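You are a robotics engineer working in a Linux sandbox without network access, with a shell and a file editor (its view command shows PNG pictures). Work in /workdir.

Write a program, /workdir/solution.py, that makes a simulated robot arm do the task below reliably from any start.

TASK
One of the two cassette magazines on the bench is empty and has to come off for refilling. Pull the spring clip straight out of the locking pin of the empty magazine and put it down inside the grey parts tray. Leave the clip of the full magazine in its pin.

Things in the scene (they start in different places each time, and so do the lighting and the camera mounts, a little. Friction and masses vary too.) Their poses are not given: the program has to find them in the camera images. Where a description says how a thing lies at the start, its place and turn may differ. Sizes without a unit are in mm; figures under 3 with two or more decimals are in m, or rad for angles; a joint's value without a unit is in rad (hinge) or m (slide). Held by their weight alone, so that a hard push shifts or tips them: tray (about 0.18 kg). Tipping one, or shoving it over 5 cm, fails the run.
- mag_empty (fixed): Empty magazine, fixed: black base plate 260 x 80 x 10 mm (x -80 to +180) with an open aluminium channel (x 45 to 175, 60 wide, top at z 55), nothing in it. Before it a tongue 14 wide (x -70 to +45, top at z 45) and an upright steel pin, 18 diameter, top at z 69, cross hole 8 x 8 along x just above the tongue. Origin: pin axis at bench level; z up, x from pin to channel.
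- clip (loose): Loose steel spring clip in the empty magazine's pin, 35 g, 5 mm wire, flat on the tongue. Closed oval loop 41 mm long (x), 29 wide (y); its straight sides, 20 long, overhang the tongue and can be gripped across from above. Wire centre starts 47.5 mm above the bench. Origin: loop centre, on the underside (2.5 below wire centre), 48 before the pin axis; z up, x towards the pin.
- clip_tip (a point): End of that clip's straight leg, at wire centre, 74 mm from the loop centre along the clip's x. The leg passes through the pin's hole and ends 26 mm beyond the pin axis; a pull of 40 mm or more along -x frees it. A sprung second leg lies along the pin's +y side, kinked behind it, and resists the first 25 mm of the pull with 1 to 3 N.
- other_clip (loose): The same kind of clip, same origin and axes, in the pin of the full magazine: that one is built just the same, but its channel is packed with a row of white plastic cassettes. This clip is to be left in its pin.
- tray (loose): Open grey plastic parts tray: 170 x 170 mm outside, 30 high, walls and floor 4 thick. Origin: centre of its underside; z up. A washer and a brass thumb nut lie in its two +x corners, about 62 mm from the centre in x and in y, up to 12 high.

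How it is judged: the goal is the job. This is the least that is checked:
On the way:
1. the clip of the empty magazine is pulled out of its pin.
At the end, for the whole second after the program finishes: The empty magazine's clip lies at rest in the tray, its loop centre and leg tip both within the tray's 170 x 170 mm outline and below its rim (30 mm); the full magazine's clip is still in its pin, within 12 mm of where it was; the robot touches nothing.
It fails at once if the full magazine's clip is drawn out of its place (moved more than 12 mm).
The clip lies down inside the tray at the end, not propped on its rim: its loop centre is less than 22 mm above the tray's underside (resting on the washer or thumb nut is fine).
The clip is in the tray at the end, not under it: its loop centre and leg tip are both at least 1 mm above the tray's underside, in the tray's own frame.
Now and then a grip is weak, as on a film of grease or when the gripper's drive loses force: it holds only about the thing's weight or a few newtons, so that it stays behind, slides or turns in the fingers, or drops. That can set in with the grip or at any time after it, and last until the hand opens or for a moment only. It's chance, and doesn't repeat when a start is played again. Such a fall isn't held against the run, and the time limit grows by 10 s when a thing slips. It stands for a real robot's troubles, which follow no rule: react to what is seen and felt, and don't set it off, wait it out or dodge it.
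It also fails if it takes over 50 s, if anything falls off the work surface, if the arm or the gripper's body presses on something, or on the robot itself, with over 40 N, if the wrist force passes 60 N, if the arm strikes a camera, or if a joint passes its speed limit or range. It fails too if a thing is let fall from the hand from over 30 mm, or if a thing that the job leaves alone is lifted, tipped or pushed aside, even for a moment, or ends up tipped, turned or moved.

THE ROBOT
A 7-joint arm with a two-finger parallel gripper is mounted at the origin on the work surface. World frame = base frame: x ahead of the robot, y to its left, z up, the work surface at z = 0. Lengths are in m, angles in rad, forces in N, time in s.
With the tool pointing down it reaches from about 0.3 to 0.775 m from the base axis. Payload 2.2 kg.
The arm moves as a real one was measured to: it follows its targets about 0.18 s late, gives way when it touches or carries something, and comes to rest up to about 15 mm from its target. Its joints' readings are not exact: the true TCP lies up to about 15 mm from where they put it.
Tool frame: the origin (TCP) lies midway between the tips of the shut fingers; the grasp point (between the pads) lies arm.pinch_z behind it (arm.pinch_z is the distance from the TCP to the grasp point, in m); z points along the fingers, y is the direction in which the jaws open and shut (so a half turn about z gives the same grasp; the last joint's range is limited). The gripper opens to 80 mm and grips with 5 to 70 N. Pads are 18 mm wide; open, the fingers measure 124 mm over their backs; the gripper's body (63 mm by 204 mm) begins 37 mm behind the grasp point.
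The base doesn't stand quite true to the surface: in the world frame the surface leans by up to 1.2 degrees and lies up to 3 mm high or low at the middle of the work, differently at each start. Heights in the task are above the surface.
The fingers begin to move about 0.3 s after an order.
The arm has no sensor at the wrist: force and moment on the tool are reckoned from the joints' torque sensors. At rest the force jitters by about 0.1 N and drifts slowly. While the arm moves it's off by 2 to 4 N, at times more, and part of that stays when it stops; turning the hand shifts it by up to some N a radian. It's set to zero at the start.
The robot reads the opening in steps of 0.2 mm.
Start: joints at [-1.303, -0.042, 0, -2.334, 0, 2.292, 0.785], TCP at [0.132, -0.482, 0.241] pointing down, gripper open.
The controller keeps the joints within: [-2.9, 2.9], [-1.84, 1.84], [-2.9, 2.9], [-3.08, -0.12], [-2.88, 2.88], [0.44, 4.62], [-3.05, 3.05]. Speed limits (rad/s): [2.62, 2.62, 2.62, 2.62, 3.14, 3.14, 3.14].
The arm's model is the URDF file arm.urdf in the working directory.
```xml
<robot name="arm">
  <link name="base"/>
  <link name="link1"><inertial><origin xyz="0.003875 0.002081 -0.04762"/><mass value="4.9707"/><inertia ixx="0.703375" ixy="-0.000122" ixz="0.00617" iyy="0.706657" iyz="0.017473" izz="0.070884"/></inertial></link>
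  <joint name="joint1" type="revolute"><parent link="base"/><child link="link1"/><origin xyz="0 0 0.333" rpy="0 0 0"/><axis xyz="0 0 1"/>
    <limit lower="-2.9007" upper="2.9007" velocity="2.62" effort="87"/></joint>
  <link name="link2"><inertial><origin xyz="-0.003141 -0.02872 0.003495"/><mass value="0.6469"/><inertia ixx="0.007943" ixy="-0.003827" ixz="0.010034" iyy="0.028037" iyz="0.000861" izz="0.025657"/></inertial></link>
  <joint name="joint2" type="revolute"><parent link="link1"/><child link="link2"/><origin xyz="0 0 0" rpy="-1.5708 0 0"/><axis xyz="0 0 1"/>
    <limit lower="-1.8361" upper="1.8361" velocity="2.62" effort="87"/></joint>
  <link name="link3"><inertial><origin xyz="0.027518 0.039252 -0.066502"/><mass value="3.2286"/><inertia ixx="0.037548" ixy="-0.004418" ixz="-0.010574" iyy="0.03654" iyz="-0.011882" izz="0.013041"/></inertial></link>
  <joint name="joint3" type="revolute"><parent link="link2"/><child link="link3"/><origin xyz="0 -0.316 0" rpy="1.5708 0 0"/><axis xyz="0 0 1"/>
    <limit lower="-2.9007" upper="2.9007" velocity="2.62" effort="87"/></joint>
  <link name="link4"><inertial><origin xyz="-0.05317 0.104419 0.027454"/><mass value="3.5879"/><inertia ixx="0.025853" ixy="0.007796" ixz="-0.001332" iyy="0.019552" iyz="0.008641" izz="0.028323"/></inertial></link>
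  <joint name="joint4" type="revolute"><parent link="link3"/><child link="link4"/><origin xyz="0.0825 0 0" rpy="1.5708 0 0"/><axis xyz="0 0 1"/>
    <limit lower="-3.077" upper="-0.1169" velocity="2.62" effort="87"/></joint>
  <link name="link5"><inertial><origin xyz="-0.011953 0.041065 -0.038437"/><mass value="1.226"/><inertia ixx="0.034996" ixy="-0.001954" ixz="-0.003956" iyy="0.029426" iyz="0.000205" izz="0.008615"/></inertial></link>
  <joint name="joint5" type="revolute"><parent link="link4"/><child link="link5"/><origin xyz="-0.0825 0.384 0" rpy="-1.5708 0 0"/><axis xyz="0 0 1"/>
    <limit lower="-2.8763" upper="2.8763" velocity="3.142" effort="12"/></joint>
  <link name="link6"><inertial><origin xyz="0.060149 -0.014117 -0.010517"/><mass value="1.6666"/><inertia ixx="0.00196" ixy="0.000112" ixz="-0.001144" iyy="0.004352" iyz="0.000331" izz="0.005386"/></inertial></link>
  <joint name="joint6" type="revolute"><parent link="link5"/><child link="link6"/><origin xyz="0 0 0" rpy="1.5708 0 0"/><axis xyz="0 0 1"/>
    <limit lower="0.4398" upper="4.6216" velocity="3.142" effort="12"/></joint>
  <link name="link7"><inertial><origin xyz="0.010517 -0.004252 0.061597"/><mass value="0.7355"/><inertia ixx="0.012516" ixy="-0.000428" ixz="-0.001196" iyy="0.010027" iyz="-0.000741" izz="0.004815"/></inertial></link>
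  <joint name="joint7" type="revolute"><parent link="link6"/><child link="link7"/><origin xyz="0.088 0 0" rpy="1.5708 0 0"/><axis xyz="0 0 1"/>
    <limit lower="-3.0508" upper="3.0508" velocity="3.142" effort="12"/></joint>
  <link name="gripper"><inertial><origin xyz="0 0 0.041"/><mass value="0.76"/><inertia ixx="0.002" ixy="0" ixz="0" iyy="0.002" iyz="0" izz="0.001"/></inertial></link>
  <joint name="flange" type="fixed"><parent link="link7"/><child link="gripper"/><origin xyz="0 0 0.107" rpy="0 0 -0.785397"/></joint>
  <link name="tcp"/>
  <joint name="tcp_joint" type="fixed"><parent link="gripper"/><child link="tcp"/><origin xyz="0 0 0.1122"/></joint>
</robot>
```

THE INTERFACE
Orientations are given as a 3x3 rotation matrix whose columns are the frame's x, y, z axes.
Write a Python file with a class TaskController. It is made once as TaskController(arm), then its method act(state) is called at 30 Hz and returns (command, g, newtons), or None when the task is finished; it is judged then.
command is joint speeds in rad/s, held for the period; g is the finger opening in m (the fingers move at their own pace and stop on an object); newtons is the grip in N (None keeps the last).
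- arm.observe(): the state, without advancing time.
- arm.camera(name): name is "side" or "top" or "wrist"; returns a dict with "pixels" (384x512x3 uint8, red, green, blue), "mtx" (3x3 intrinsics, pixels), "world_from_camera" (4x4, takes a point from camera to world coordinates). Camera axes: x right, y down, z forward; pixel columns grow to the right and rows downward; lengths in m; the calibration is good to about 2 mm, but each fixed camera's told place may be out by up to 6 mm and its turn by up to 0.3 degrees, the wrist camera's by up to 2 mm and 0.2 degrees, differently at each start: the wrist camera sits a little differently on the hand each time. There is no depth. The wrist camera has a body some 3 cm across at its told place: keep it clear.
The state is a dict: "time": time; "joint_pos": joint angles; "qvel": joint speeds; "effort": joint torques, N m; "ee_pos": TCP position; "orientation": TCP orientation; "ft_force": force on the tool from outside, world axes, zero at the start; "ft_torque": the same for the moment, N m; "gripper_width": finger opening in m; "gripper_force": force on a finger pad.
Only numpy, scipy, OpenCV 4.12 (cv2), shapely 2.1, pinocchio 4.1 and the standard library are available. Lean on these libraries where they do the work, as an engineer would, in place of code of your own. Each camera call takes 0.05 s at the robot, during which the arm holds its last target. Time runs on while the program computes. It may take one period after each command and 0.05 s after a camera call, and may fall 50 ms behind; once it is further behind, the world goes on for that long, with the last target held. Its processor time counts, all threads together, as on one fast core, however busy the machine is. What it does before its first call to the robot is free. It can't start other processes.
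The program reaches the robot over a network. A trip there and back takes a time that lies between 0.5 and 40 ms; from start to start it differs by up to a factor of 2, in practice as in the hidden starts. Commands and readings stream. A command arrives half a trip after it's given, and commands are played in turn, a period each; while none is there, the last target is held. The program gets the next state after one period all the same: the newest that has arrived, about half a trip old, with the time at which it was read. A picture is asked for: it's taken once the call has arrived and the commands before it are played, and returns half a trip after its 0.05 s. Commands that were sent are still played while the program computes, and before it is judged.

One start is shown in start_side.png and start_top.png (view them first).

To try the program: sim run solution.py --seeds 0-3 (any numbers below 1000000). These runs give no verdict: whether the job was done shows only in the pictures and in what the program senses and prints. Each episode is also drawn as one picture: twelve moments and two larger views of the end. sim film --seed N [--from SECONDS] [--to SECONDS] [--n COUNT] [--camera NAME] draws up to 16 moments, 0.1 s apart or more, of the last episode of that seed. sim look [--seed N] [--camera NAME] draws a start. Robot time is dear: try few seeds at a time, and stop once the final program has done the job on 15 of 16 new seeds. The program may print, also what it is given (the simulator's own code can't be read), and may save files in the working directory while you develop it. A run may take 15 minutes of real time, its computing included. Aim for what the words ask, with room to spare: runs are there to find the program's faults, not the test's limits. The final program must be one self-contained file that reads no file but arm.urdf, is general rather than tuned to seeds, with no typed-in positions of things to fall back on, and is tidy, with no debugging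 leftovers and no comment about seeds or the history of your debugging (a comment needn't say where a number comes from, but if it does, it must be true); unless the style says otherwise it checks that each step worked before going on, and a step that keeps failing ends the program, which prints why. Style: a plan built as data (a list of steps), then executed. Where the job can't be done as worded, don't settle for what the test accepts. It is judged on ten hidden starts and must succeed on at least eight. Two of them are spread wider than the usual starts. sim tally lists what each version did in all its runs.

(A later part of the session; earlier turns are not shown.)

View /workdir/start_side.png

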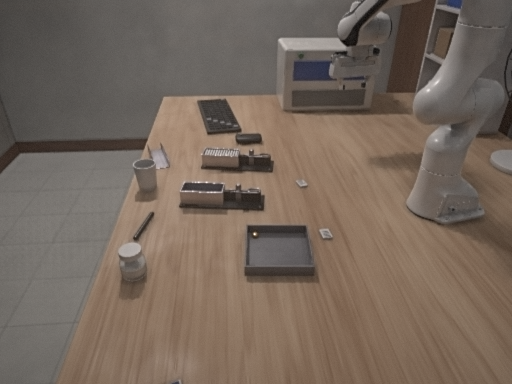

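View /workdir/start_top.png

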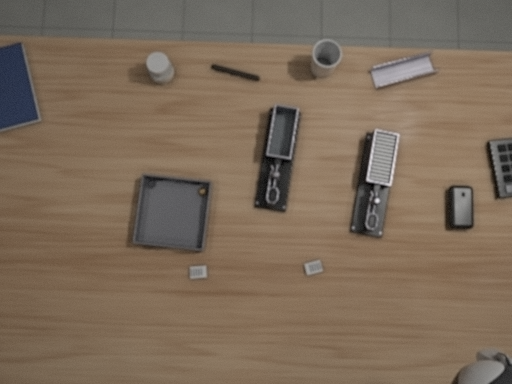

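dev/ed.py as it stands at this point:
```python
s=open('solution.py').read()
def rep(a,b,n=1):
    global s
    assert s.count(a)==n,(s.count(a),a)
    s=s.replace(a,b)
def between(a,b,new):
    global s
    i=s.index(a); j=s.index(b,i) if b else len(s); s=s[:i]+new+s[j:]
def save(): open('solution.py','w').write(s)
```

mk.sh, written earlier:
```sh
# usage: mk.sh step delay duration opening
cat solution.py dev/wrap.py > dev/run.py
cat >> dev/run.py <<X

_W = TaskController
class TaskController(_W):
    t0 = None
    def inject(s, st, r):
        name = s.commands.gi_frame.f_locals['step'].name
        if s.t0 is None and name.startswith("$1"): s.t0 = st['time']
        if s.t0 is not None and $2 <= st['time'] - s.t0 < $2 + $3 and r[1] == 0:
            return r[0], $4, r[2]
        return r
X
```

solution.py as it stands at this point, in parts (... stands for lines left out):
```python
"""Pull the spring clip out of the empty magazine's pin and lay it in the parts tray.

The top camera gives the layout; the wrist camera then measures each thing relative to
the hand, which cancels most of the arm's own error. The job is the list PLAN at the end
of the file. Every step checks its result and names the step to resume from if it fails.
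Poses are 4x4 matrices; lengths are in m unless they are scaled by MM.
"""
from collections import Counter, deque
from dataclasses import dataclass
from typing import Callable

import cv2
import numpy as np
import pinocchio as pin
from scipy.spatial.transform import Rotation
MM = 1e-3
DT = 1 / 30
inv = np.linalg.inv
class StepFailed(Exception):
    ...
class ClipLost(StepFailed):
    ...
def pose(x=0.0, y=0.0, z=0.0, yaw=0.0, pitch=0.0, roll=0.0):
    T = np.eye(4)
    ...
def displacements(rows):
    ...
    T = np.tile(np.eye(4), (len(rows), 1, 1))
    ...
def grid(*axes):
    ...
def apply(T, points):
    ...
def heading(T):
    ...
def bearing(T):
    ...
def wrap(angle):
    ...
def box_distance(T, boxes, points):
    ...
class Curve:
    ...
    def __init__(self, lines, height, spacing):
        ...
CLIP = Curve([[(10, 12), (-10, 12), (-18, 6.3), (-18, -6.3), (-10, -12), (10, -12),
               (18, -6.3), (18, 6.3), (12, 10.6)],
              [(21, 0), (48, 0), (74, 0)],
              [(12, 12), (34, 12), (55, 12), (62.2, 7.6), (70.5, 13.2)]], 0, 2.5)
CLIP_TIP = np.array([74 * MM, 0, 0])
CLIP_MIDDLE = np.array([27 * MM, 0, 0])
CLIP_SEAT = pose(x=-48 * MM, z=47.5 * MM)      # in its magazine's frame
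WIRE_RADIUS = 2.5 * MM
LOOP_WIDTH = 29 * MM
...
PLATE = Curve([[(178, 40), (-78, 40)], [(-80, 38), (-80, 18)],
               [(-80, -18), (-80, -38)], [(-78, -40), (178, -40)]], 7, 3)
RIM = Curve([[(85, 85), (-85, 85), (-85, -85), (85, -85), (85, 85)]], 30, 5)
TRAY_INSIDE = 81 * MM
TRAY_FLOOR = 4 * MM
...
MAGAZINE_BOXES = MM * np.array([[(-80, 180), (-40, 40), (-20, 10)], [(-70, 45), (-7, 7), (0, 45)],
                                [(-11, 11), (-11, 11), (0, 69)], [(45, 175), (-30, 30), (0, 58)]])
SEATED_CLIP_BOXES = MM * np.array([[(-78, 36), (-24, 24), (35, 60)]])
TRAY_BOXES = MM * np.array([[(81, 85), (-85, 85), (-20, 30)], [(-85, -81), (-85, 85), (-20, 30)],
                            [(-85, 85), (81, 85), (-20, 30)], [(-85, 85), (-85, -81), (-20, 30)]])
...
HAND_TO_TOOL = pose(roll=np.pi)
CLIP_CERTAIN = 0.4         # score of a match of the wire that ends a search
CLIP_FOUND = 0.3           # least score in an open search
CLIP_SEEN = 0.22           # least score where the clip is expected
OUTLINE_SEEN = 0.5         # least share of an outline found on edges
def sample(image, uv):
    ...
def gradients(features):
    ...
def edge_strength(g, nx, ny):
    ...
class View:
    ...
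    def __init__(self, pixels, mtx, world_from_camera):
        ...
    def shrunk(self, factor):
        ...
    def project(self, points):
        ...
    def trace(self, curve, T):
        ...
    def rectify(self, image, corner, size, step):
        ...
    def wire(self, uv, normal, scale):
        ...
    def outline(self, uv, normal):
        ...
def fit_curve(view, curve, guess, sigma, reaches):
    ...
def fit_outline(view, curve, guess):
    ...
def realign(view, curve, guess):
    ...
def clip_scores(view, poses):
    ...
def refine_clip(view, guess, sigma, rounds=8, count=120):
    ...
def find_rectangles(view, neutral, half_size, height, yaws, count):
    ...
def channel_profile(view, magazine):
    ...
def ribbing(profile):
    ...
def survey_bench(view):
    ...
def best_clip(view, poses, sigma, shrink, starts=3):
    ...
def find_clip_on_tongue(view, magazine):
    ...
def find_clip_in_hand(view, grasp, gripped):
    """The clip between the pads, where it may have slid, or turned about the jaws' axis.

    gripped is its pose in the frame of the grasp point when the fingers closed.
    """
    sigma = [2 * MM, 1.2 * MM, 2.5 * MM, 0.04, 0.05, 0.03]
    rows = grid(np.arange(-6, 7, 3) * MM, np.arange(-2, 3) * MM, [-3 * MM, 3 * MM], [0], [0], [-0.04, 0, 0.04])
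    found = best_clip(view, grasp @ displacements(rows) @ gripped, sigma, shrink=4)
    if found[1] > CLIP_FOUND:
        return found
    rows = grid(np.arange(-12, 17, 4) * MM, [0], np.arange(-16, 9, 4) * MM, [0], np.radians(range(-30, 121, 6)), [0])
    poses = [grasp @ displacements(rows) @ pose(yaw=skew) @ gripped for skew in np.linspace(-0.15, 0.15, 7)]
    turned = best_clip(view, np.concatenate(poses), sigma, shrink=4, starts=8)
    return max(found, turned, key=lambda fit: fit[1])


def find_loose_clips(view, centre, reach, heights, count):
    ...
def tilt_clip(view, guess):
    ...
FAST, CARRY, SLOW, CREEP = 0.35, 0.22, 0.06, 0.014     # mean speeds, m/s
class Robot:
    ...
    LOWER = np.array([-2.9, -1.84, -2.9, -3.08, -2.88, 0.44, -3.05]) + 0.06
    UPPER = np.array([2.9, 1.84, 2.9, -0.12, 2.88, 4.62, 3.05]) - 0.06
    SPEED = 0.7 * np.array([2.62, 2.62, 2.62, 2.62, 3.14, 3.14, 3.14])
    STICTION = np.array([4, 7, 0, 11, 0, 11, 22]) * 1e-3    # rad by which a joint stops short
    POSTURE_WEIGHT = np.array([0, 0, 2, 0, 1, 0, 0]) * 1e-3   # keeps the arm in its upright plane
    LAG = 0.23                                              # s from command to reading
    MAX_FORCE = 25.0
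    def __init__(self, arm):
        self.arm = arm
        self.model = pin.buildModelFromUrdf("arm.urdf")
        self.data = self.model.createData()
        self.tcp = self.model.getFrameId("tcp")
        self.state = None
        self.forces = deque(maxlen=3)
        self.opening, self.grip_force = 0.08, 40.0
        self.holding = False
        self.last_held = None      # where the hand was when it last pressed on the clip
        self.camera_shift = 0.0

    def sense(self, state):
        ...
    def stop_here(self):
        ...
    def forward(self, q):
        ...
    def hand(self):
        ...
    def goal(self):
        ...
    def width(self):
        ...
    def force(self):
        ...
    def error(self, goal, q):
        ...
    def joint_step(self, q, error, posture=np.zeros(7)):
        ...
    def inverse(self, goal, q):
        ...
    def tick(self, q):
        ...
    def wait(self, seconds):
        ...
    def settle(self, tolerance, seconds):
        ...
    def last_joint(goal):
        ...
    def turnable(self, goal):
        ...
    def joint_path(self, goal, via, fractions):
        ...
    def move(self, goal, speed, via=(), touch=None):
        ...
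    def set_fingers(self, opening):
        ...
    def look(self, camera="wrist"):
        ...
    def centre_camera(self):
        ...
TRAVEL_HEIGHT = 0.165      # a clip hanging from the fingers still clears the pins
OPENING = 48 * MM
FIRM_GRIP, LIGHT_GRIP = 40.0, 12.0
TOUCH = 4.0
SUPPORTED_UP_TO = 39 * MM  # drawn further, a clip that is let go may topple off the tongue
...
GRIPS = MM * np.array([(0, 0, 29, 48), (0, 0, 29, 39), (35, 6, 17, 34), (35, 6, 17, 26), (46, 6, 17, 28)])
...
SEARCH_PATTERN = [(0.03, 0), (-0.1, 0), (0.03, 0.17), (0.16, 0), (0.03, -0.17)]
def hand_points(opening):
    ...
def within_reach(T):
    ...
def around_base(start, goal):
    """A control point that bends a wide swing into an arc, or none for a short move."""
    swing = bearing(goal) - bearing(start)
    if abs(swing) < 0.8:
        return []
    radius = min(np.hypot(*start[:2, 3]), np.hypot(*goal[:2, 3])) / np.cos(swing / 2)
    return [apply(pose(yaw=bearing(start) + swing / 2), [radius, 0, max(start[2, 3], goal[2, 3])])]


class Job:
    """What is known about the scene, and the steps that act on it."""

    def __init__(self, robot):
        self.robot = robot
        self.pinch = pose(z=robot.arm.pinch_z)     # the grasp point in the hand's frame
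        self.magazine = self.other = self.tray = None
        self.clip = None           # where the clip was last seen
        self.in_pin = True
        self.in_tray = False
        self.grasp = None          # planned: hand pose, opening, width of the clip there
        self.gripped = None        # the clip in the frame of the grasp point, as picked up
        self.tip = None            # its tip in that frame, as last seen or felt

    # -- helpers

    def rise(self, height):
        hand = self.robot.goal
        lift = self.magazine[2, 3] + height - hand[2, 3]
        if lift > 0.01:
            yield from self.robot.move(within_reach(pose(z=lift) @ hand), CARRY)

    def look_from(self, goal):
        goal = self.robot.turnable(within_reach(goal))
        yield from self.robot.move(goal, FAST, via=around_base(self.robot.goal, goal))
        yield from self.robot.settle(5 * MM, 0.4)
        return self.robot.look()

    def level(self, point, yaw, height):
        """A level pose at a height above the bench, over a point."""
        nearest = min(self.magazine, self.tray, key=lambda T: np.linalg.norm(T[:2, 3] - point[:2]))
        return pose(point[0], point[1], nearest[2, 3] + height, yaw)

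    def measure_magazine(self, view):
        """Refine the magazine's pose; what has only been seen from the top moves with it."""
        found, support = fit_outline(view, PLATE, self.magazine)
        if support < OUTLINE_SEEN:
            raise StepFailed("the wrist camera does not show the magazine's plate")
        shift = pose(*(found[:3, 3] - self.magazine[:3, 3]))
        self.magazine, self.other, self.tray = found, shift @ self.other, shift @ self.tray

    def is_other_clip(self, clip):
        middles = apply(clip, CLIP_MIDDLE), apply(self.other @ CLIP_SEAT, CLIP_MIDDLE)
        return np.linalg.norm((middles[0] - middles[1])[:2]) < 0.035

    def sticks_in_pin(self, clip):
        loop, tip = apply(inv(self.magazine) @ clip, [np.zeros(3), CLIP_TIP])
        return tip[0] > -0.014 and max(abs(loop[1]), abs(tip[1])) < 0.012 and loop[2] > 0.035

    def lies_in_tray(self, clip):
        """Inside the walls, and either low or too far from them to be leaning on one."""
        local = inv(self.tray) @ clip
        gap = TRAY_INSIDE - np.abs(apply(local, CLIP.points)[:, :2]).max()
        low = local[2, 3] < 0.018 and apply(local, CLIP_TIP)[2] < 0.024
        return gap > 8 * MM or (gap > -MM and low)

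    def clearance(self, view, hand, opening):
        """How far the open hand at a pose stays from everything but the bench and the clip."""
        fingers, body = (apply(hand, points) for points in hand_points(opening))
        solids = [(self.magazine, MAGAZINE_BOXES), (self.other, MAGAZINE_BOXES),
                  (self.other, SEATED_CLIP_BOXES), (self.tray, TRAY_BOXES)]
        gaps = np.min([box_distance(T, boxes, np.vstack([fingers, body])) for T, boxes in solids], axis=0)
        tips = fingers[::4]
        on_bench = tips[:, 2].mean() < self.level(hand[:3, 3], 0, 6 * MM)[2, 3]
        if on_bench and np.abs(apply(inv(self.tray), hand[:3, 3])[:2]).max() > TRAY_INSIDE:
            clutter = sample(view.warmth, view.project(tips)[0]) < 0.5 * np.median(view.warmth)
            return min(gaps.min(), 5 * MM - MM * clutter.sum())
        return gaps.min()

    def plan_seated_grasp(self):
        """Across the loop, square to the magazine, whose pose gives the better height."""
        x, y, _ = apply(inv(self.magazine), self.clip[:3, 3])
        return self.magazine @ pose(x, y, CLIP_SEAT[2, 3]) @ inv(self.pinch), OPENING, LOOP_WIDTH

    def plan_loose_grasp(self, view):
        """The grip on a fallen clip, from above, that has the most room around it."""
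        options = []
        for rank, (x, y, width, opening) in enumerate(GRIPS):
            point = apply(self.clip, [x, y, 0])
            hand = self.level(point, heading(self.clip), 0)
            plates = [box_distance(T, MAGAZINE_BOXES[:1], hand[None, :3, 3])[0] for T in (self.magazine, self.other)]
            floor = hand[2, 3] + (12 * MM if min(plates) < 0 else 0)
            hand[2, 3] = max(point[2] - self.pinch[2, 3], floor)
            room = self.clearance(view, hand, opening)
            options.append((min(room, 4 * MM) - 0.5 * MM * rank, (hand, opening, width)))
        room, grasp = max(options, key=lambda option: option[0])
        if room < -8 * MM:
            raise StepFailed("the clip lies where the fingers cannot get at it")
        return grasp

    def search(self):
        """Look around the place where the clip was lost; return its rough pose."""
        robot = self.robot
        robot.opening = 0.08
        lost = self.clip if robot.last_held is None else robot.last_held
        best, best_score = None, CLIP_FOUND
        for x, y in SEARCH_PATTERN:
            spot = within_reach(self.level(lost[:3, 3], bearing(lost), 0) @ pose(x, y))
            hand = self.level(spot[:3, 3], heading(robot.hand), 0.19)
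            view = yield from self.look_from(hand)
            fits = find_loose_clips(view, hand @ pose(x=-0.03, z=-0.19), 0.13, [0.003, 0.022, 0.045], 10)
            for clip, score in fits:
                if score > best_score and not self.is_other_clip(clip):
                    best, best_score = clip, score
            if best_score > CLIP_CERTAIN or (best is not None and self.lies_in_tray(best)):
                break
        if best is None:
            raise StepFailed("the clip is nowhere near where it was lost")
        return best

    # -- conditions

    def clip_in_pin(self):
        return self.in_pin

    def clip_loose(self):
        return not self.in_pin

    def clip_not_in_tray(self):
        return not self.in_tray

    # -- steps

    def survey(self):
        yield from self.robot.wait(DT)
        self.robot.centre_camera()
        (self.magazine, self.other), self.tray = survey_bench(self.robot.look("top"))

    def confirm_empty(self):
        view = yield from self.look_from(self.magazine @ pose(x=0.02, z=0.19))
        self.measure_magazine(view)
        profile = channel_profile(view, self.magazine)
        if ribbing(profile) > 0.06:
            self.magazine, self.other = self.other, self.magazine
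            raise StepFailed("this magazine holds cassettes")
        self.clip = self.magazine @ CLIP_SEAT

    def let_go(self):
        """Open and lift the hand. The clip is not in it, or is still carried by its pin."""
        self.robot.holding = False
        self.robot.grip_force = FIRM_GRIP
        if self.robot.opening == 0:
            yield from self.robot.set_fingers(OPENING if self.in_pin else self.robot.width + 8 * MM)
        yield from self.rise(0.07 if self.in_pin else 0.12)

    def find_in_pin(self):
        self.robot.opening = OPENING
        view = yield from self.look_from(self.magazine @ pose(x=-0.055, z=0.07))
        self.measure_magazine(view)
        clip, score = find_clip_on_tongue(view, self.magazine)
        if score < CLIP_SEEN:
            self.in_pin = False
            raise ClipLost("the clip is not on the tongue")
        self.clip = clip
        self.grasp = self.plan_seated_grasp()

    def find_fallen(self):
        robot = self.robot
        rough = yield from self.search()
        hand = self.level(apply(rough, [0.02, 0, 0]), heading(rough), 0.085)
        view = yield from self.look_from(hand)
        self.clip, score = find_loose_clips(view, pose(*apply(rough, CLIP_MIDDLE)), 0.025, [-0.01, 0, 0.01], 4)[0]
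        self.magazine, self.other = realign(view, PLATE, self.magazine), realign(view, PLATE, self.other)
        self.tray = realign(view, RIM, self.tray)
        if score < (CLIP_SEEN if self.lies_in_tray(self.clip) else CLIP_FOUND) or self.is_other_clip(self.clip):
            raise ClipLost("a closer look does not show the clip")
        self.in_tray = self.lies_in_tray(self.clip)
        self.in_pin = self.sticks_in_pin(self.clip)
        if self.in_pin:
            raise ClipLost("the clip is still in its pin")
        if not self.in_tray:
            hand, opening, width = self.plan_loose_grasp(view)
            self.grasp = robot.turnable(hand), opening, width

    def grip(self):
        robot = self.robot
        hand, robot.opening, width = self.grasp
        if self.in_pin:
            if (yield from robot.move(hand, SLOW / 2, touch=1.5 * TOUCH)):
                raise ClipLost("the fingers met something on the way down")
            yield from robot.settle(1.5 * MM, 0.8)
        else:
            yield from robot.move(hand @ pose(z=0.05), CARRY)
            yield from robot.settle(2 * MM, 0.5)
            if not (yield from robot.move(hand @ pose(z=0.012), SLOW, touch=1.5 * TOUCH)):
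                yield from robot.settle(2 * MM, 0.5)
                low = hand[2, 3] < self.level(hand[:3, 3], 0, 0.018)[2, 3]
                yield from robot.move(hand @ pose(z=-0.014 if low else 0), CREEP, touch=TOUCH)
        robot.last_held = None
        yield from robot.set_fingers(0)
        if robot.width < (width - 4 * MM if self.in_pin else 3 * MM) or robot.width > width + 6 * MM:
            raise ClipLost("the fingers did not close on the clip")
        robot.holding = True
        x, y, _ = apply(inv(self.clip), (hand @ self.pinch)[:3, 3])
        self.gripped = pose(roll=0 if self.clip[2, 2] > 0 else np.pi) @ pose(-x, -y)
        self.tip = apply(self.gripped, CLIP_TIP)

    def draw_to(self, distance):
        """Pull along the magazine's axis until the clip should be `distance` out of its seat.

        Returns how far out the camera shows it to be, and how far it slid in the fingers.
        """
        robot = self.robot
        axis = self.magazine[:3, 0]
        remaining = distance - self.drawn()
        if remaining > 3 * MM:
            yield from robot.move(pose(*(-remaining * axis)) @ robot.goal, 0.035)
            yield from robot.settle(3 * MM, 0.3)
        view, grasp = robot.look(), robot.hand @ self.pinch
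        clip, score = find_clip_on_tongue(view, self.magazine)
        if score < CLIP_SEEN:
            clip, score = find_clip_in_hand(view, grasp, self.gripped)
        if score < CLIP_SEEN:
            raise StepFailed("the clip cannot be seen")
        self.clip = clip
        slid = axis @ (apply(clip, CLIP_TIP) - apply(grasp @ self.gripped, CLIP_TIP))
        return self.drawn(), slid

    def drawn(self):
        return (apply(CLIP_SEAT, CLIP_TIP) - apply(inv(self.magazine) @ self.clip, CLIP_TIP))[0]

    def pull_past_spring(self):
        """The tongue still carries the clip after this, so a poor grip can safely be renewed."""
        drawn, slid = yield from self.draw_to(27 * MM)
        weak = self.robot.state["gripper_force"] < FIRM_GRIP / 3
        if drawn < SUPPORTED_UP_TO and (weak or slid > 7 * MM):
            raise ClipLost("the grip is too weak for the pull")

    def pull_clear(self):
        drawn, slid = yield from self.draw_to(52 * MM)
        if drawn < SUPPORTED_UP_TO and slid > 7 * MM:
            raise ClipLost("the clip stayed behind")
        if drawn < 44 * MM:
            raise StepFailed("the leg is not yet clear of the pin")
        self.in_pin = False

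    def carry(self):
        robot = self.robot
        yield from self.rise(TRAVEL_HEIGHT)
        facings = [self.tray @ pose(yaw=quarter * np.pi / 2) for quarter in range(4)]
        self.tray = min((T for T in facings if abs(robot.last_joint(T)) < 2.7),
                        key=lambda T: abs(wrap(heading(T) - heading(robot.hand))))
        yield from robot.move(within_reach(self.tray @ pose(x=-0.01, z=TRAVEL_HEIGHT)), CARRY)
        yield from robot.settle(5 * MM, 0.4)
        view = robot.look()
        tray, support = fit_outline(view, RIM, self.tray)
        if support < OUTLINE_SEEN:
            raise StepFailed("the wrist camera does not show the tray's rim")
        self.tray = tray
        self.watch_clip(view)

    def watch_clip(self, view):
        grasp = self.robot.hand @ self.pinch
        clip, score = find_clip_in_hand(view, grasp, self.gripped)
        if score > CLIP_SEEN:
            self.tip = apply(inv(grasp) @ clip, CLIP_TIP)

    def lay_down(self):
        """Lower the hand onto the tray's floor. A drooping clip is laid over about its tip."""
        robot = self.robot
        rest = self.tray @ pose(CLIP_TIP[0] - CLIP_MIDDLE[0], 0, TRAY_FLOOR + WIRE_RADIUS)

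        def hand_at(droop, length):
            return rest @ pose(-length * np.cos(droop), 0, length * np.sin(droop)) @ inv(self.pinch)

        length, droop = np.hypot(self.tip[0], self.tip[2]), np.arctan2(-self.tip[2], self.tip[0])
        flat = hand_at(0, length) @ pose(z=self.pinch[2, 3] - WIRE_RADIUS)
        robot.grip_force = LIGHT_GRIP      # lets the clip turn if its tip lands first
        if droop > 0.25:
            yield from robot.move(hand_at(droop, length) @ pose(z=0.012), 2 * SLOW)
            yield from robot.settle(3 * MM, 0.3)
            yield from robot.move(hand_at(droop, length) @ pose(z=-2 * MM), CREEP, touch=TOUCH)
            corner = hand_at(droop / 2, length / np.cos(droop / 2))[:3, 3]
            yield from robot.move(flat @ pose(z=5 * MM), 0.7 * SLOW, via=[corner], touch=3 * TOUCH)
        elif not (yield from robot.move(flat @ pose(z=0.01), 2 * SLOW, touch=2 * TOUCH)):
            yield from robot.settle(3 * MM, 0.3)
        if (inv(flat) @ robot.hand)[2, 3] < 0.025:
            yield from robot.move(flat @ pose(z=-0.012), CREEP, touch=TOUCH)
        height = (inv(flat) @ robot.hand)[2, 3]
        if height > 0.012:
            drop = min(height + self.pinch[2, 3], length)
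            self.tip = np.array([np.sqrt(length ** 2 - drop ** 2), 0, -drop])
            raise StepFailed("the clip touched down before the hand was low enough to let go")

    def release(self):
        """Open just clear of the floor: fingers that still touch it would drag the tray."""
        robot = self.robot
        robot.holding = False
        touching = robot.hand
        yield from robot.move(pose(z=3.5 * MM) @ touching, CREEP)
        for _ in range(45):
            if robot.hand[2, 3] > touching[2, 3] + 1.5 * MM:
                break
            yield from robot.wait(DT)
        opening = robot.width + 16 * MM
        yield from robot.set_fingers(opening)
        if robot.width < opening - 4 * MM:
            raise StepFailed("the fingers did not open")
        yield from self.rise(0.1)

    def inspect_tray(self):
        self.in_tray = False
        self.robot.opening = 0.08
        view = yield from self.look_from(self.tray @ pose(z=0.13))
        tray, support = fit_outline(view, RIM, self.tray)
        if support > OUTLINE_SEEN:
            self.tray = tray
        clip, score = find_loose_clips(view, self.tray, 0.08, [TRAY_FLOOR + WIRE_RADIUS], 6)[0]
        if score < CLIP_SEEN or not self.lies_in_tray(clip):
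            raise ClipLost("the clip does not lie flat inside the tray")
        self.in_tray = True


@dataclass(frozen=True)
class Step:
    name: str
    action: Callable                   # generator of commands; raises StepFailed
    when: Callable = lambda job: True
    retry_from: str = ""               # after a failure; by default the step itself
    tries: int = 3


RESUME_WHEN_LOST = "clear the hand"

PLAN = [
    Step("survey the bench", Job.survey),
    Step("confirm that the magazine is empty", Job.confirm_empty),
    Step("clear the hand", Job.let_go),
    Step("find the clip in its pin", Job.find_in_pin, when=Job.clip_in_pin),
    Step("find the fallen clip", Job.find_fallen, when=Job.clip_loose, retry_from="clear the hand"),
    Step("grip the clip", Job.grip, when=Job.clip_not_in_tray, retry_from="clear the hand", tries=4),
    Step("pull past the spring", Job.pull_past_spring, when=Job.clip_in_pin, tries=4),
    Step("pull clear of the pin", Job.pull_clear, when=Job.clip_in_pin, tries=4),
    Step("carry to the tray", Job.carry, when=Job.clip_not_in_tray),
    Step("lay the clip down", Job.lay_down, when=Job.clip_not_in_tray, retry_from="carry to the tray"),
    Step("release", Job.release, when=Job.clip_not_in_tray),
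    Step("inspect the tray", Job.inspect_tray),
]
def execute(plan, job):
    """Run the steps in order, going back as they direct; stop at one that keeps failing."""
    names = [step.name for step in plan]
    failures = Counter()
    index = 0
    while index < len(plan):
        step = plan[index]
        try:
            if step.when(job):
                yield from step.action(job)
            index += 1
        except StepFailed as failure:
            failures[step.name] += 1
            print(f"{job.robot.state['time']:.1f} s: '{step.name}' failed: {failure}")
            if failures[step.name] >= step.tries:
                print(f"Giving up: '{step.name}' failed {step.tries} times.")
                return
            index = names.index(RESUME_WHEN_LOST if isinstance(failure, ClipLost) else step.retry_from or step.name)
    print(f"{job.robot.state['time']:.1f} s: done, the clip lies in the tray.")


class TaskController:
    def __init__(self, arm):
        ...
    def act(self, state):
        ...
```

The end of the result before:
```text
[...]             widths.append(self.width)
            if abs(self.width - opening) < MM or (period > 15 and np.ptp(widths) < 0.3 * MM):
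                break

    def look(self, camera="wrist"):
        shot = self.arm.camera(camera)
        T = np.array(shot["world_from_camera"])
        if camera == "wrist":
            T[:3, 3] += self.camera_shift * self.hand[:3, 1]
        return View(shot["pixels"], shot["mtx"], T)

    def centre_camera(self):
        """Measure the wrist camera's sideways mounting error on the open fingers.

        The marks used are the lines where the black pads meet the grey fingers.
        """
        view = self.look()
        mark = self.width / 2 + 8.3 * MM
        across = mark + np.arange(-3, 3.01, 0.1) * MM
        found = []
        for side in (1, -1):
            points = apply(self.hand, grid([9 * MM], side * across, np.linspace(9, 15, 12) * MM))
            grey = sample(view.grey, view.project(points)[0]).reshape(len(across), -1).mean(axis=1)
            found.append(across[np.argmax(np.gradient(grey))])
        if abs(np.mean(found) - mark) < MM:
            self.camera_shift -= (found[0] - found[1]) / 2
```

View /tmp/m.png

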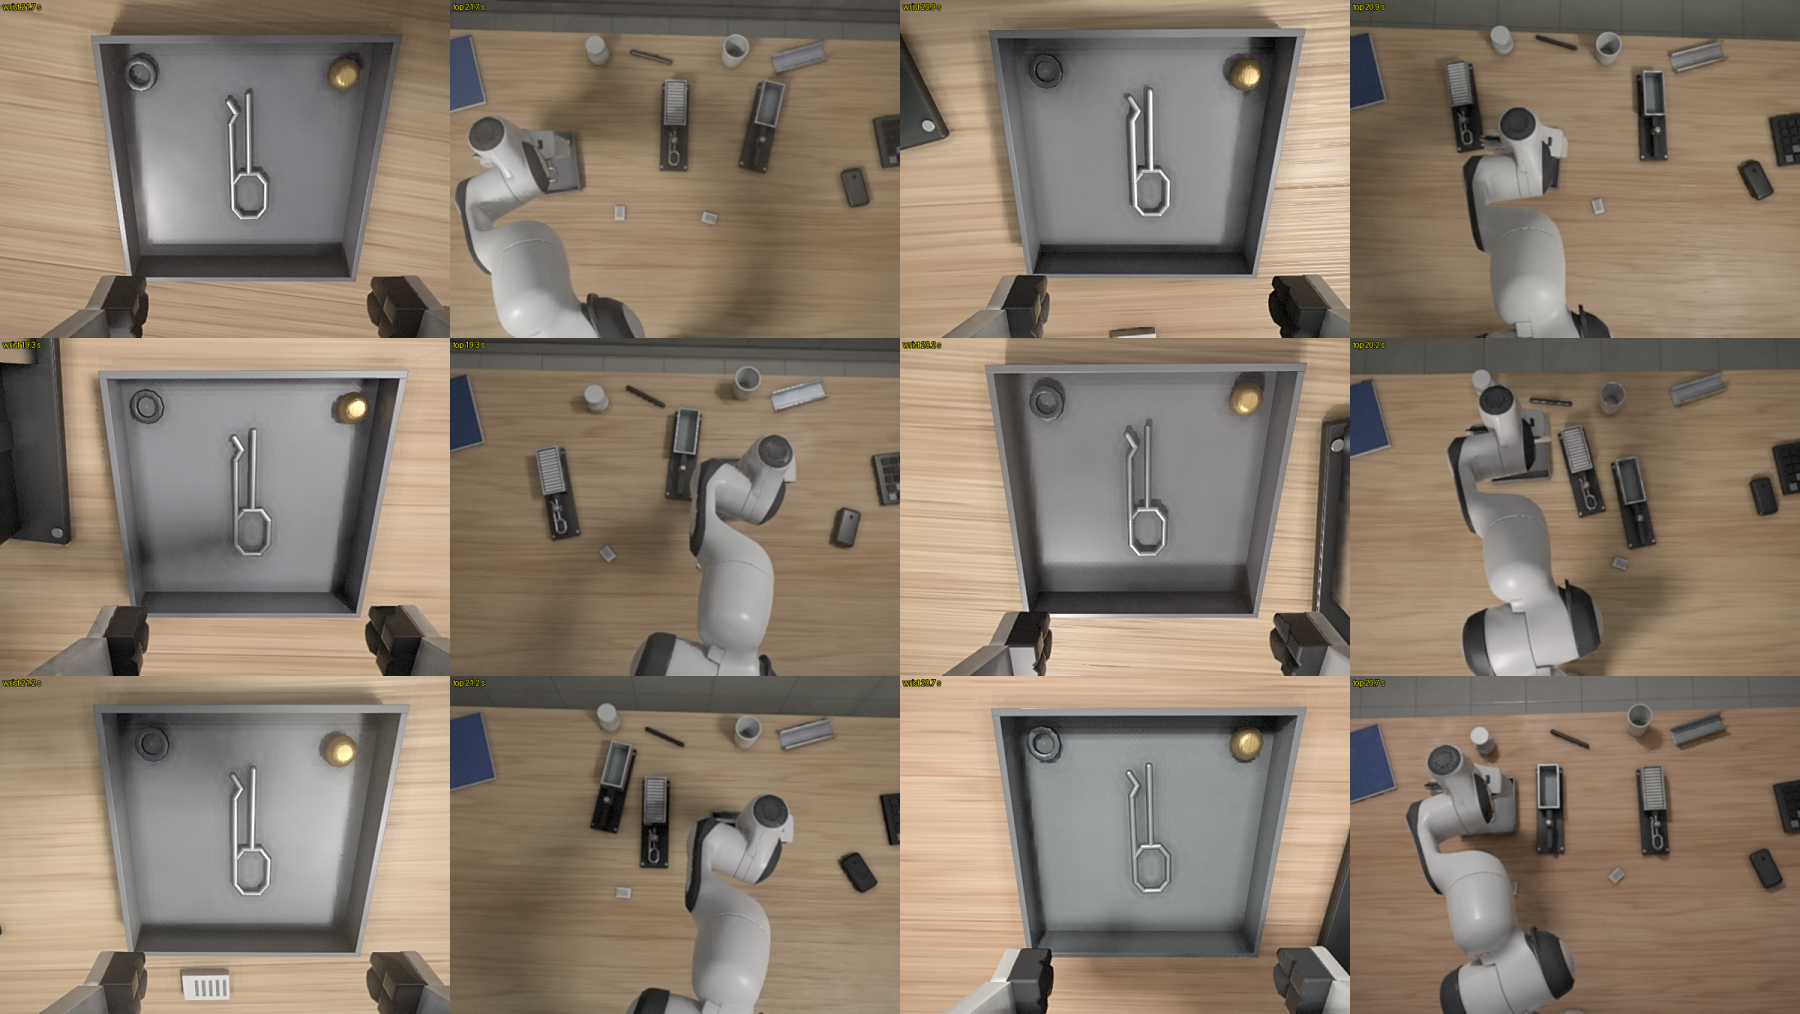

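```bash
cd /workdir; cp dev/debug.py solution.py; python3 - <<'E'
import sys;sys.path.insert(0,'dev')
from ed import *
rep('''        if score < CLIP_SEEN:
            raise StepFailed("the clip cannot be seen")
        self.clip = clip
''','''        if score < CLIP_SEEN:
            if robot.width < LOOP_WIDTH - 3 * MM:
                raise ClipLost("the clip can neither be seen nor felt")
            # The loop is felt between the pads: assume it has slid as far as that allows.
            self.clip = grasp @ pose(x=18 * MM) @ self.gripped
            return self.drawn(), 0.0
        self.clip = clip
''')
rep('''            raise ClipLost("the clip is still in its pin")
        if not self.in_tray:
''','''            self.grasp = self.plan_seated_grasp()
        elif not self.in_tray:
''')
rep('''    def find_fallen(self):
        robot = self.robot
''','''    def find_fallen(self):
''')
rep("self.grasp = robot.turnable(hand), opening, width","self.grasp = self.robot.turnable(hand), opening, width")
rep('''        self.watch_clip(view)

    def watch_clip(self, view):
        grasp = self.robot.hand''','''        grasp = robot.hand''')
rep('''    def carry(self):
''','''    def carry(self):
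        """Bring the clip over the tray; there, see where the tray is and how the clip hangs."""
''')
rep('''    def grip(self):
''','''    def grip(self):
        """Close on the clip. One that lies low is reached by feeling for the surface under it."""
''')
rep('''        if robot.width < (width - 4 * MM if self.in_pin else 3 * MM) or robot.width > width + 6 * MM:
''','''        least = width - 4 * MM if self.in_pin else 3 * MM      # a loose clip may roll on edge
        if not least < robot.width < width + 6 * MM:
''')
rep('''            index = names.index(RESUME_WHEN_LOST if isinstance(failure, ClipLost) else step.retry_from or step.name)
''','''            lost = isinstance(failure, ClipLost)
            index = names.index(RESUME_WHEN_LOST if lost else step.retry_from or step.name)
''')
rep('''        tips = fingers[::4]
''','''        tips = fingers[::4]        # on the open bench, anything but wood under them is clutter
''')
rep('''The job is the list PLAN at the end
of the file. Every step checks its result and names the step to resume from if it fails.''','''The job is the list PLAN near the end
of the file. Steps check their results; after a failure the plan is resumed at a named step.''')
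rep("self.opening, self.grip_force = 0.08, 40.0","self.opening, self.grip_force = 0.08, None")
rep('''    rows = grid(np.arange(-12, 17, 4) * MM, [0], np.arange(-16, 9, 4) * MM, [0], np.radians(range(-30, 121, 6)), [0])
''','''    droops = np.radians(range(-30, 121, 6))
    rows = grid(np.arange(-12, 17, 4) * MM, [0], np.arange(-16, 9, 4) * MM, [0], droops, [0])
''')
rep('''            plates = [box_distance(T, MAGAZINE_BOXES[:1], hand[None, :3, 3])[0] for T in (self.magazine, self.other)]
            floor = hand[2, 3] + (12 * MM if min(plates) < 0 else 0)
''','''            on_plate = self.magazine_gap(hand[None, :3, 3]) < 0
            floor = hand[2, 3] + (12 * MM if on_plate else 0)
''')
rep('''    def clearance(self''','''    def magazine_gap(self, points):
        return min(box_distance(T, MAGAZINE_BOXES, points).min() for T in (self.magazine, self.other))

    def resting_place(self):
        """Where the clip's tip is to lie: mid-tray, or aside if a magazine crowds the gripper."""
        _, body = hand_points(OPENING)
        places = [self.tray @ pose(0, y * MM, TRAY_FLOOR) for y in (0, 10, -10, 20, -20)]
        place = max(places, key=lambda T: min(self.magazine_gap(apply(T, body - CLIP_MIDDLE)), 15 * MM))
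        return place @ pose(CLIP_TIP[0] - CLIP_MIDDLE[0], 0, WIRE_RADIUS)

    def clearance(self''')
rep("rest = self.tray @ pose(CLIP_TIP[0] - CLIP_MIDDLE[0], 0, TRAY_FLOOR + WIRE_RADIUS)","rest = self.resting_place()")
save()
E
grep -c 'resting_place\|neither' solution.py
sh dev/mk.sh "carry" 0.2 0.3 0.04; sim run dev/run.py --seeds 21 | grep -v '^ *ok'
sh dev/mk.sh "carry" 1.3 0.3 0.04; sim run dev/run.py --seeds 22 | grep -v '^ *ok'
sh dev/mk.sh "pull clear" 0 2 0.031; sim run dev/run.py --seeds 23 | grep -v '^ *ok'; sim tally | tail -5
```

```text
3
seed 21: ran (34.91 s, 1.14 s of it while the program computed)
  peaks (forces smoothed over 0.04 s; joint_speed as a share of its limit): {'wrist_N': 11.15, 'joint_speed': 0.67}
  printed:
    data/r_1799215467480707956.pkl
    shift 0.0
    plate 0.9864864864864865 [-0.0016 -0.0162  0.0156]
    ribbing 65 0.0032650402
    plate 0.9891304347826086 [-0.0026  0.0054 -0.003 ]
    clip 0.5052250209681646 [-0.0461  0.0012  0.0498]
    at grasp [-0.0001 -0.0008 -0.0001 -0.0019  0.001   0.0055]
    width 0.027788999999999998 40.07701274502324
    drawn 0.3298792069002218 0.025767654978437804 -0.001571682543576475 [-0.0737 -0.0004  0.05  ] 0.027788999999999998 40.0716567542986
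    drawn 0.34488690385596477 0.054939589579871495 -0.0028472772724262977 [-0.1029  0.0011  0.049 ] 0.027788999999999998 40.07166969036916
    10.1 s: 'carry to the tray' failed: the clip slipped out of the fingers
    search [0.54, 0.5, 0.45, 0.44, 0.42, 0.42, 0.4, 0.38, 0.38, 0.36]
    rough [[-0.554 -0.832 -0.016 -0.109]
     [ 0.831 -0.552 -0.068  0.025]
     [ 0.047 -0.051  0.998 -0.003]]
    close 0.5205984866707556 [[-0.575 -0.818  0.005 -0.107]
     [ 0.817 -0.574 -0.055  0.028]
     [ 0.048 -0.028  0.998  0.005]]
    options [np.float64(-1.3), np.float64(-0.6), 3.0, 2.5, 2.0]
    at grasp [ 0.0018 -0.0003 -0.0008 -0.0043 -0.0071 -0.0001]
    width 0.015543 37.776149762794375
    tray 0.8888888888888888 [ 0.0042 -0.0135 -0.0051]
    held 0.22572193796949958 [ 0.0251 -0.0051 -0.025 ] [-0.0485 -0.0077 -0.0176]
    touch [ 0.0006 -0.0032 -0.0013]
    released [-0.0006 -0.0004  0.0032]
    final 0.5055636011685597 0.9632352941176471 [-0.0288 -0.0115  0.0024] [ 0.0452 -0.012   0.0013]
    33.4 s: done, the clip lies in the tray.
seed 21 drawn, picture: /workdir/pics/film_52_21.png
1 run
seed 22: ran (39.2 s, 5.61 s of it while the program computed)
  peaks (forces smoothed over 0.04 s; joint_speed as a share of its limit): {'wrist_N': 4.13, 'joint_speed': 0.45}
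  printed:
    data/r_1799215518844034974.pkl
    shift -0.0006000000000000033
    plate 1.0 [ 0.0098 -0.0125  0.0062]
    ribbing 52 0.0034771126
    plate 0.989010989010989 [-0.002   0.0055 -0.    ]
    clip 0.5443992029055672 [-0.0472  0.0007  0.0486]
    at grasp [0.0003 0.0005 0.     0.0012 0.0001 0.0014]
    width 0.027788999999999998 40.11552336050954
    drawn 0.3355088560546271 0.026061065807717138 -0.0014499060432501172 [-0.074  -0.0011  0.0483] 0.027788999999999998 40.13296421835548
    drawn 0.37445794650970504 0.05239434167760405 -0.0017999063437233078 [-0.1004 -0.0012  0.0479] 0.027788999999999998 40.11050932305807
    11.5 s: 'carry to the tray' failed: the clip slipped out of the fingers
    search [0.64, 0.63, 0.52, 0.51, 0.48, 0.43, 0.42, 0.42, 0.39, 0.38]
    search [0.45, 0.44, 0.41, 0.38, 0.37, 0.34, 0.21, 0.18, 0.17, 0.15]
    rough [[ 0.985  0.11  -0.131 -0.077]
     [-0.106  0.994  0.034  0.178]
     [ 0.134 -0.02   0.991  0.008]]
    close 0.5284170626873035 [[ 0.987  0.161 -0.014 -0.084]
     [-0.161  0.987  0.019  0.176]
     [ 0.017 -0.016  1.     0.002]]
    options [np.float64(-11.8), np.float64(-12.3), np.float64(-13.5), np.float64(-14.0), np.float64(-14.5)]
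    16.3 s: 'find the fallen clip' failed: the clip lies where the fingers cannot get at it
    search [0.64, 0.63, 0.56, 0.54, 0.48, 0.43, 0.41, 0.41, 0.4, 0.39]
    search [0.38, 0.23, 0.2, 0.2, 0.19, 0.17, 0.15, 0.15, 0.15, 0.13]
    search [0.28, 0.27, 0.27, 0.25, 0.25, 0.25, 0.25, 0.23, 0.23, 0.22]
    search [0.29, 0.27, 0.26, 0.26, 0.26, 0.25, 0.25, 0.23, 0.22, 0.22]
    search [0.55, 0.5, 0.49, 0.49, 0.44, 0.42, 0.41, 0.41, 0.4, 0.34]
    rough [[ 0.981  0.192  0.01  -0.084]
     [-0.192  0.981  0.035  0.172]
     [-0.004 -0.036  0.999  0.002]]
    close 0.5430653866374653 [[ 0.984  0.169  0.06  -0.087]
     [-0.166  0.984 -0.061  0.176]
     [-0.069  0.05   0.996  0.   ]]
    options [np.float64(-11.2), np.float64(-11.7), np.float64(-12.9), np.float64(-13.4), np.float64(-13.9)]
    26.8 s: 'find the fallen clip' failed: the clip lies where the fingers cannot get at it
    search [0.63, 0.6, 0.56, 0.46, 0.42, 0.41, 0.41, 0.4, 0.39, 0.38]
    search [0.19, 0.18, 0.17, 0.17, 0.16, 0.15, 0.15, 0.14, 0.14, 0.12]
    search [0.29, 0.28, 0.28, 0.26, 0.25, 0.25, 0.23, 0.23, 0.22, 0.22]
    search [0.27, 0.26, 0.25, 0.25, 0.25, 0.24, 0.24, 0.24, 0.22, 0.21]
    search [0.53, 0.52, 0.47, 0.46, 0.46, 0.44, 0.42, 0.41, 0.39, 0.38]
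    rough [[ 0.986  0.167 -0.006 -0.084]
     [-0.167  0.986  0.008  0.17 ]
     [ 0.007 -0.006  1.     0.002]]
    close 0.5427580534025402 [[ 0.986  0.164  0.019 -0.086]
     [-0.163  0.986 -0.042  0.176]
     [-0.026  0.038  0.999 -0.   ]]
    options [np.float64(-11.6), np.float64(-12.1), np.float64(-12.7), np.float64(-13.2), np.float64(-13.7)]
    37.6 s: 'find the fallen clip' failed: the clip lies where the fingers cannot get at it
    Giving up: 'find the fallen clip' failed 3 times.
seed 22 drawn, picture: /workdir/pics/film_53_22.png
1 run
seed 23: ran (27.51 s, 0.37 s of it while the program computed)
  peaks (forces smoothed over 0.04 s; joint_speed as a share of its limit): {'wrist_N': 7.87, 'joint_speed': 0.29}
  printed:
    data/r_1799215574999272639.pkl
    shift -0.0007500000000000007
    plate 1.0 [0.0068 0.0015 0.0083]
    ribbing 55 0.003657869
    plate 0.989247311827957 [-0.0046  0.0043  0.0017]
    clip 0.47255273102921946 [-0.049   0.0001  0.0474]
    at grasp [ 0.0003  0.     -0.0009 -0.0002 -0.0004 -0.0011]
    width 0.027788999999999998 39.9824184353929
    drawn 0.3442291784072101 0.02297469162062417 -0.0006889786817355562 [-0.0709  0.0024  0.0474] 0.027788999999999998 39.982680034590885
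    drawn 0.46679362774383987 0.025770442970087112 0.028470240863084598 [-0.0738  0.0027  0.049 ] 0.030928999999999998 0.0
    10.6 s: 'pull clear of the pin' failed: the clip stayed behind
    plate 1.0 [0.0002 0.0002 0.0002]
    clip 0.5136238204102626 [-0.0726  0.0009  0.0479]
    at grasp [ 0.001   0.      0.0025  0.0016 -0.0039  0.0024]
    width 0.027946 39.896551463752985
    drawn 0.32950699602470956 0.02653108857809368 -0.0010003020232548048 [-0.0744 -0.0003  0.0482] 0.027946 39.896551463752985
    drawn 0.35124666322636194 0.050001203692076626 -0.002383565964117245 [-0.0979 -0.0007  0.0525] 0.027946 39.87719669473385
    tray 0.9504950495049505 [ 0.0062 -0.0066  0.0016]
    held 0.33959746784951383 [ 0.0739  0.     -0.0106] [ 0.0007 -0.0005  0.0002]
    touch [-0.0005  0.0003 -0.0027]
    released [-0.0004 -0.      0.0033]
    final 0.4942818146890548 0.9705882352941176 [-0.0269 -0.0025  0.004 ] [ 0.0471 -0.0046  0.0036]
    25.9 s: done, the clip lies in the tray.
seed 23 drawn, picture: /workdir/pics/film_54_23.png
1 run
version 22, solution.py: 6 runs, on seeds 100-105; peak wrist force 5 N, highest fall 5 mm, largest shift of a thing to be left alone 1 mm
version 23, dev/run.py: 1 runs, on seeds 21; peak wrist force 11 N, highest fall 40 mm, largest shift of a thing to be left alone 0 mm
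version 24, dev/run.py: 1 runs, on seeds 22; peak wrist force 4 N, highest fall 138 mm, largest shift of a thing to be left alone 0 mm
version 25, dev/run.py: 1 runs, on seeds 23; peak wrist force 8 N, highest fall 3 mm, largest shift of a thing to be left alone 0 mm
The program as it stands hasn't run.
```

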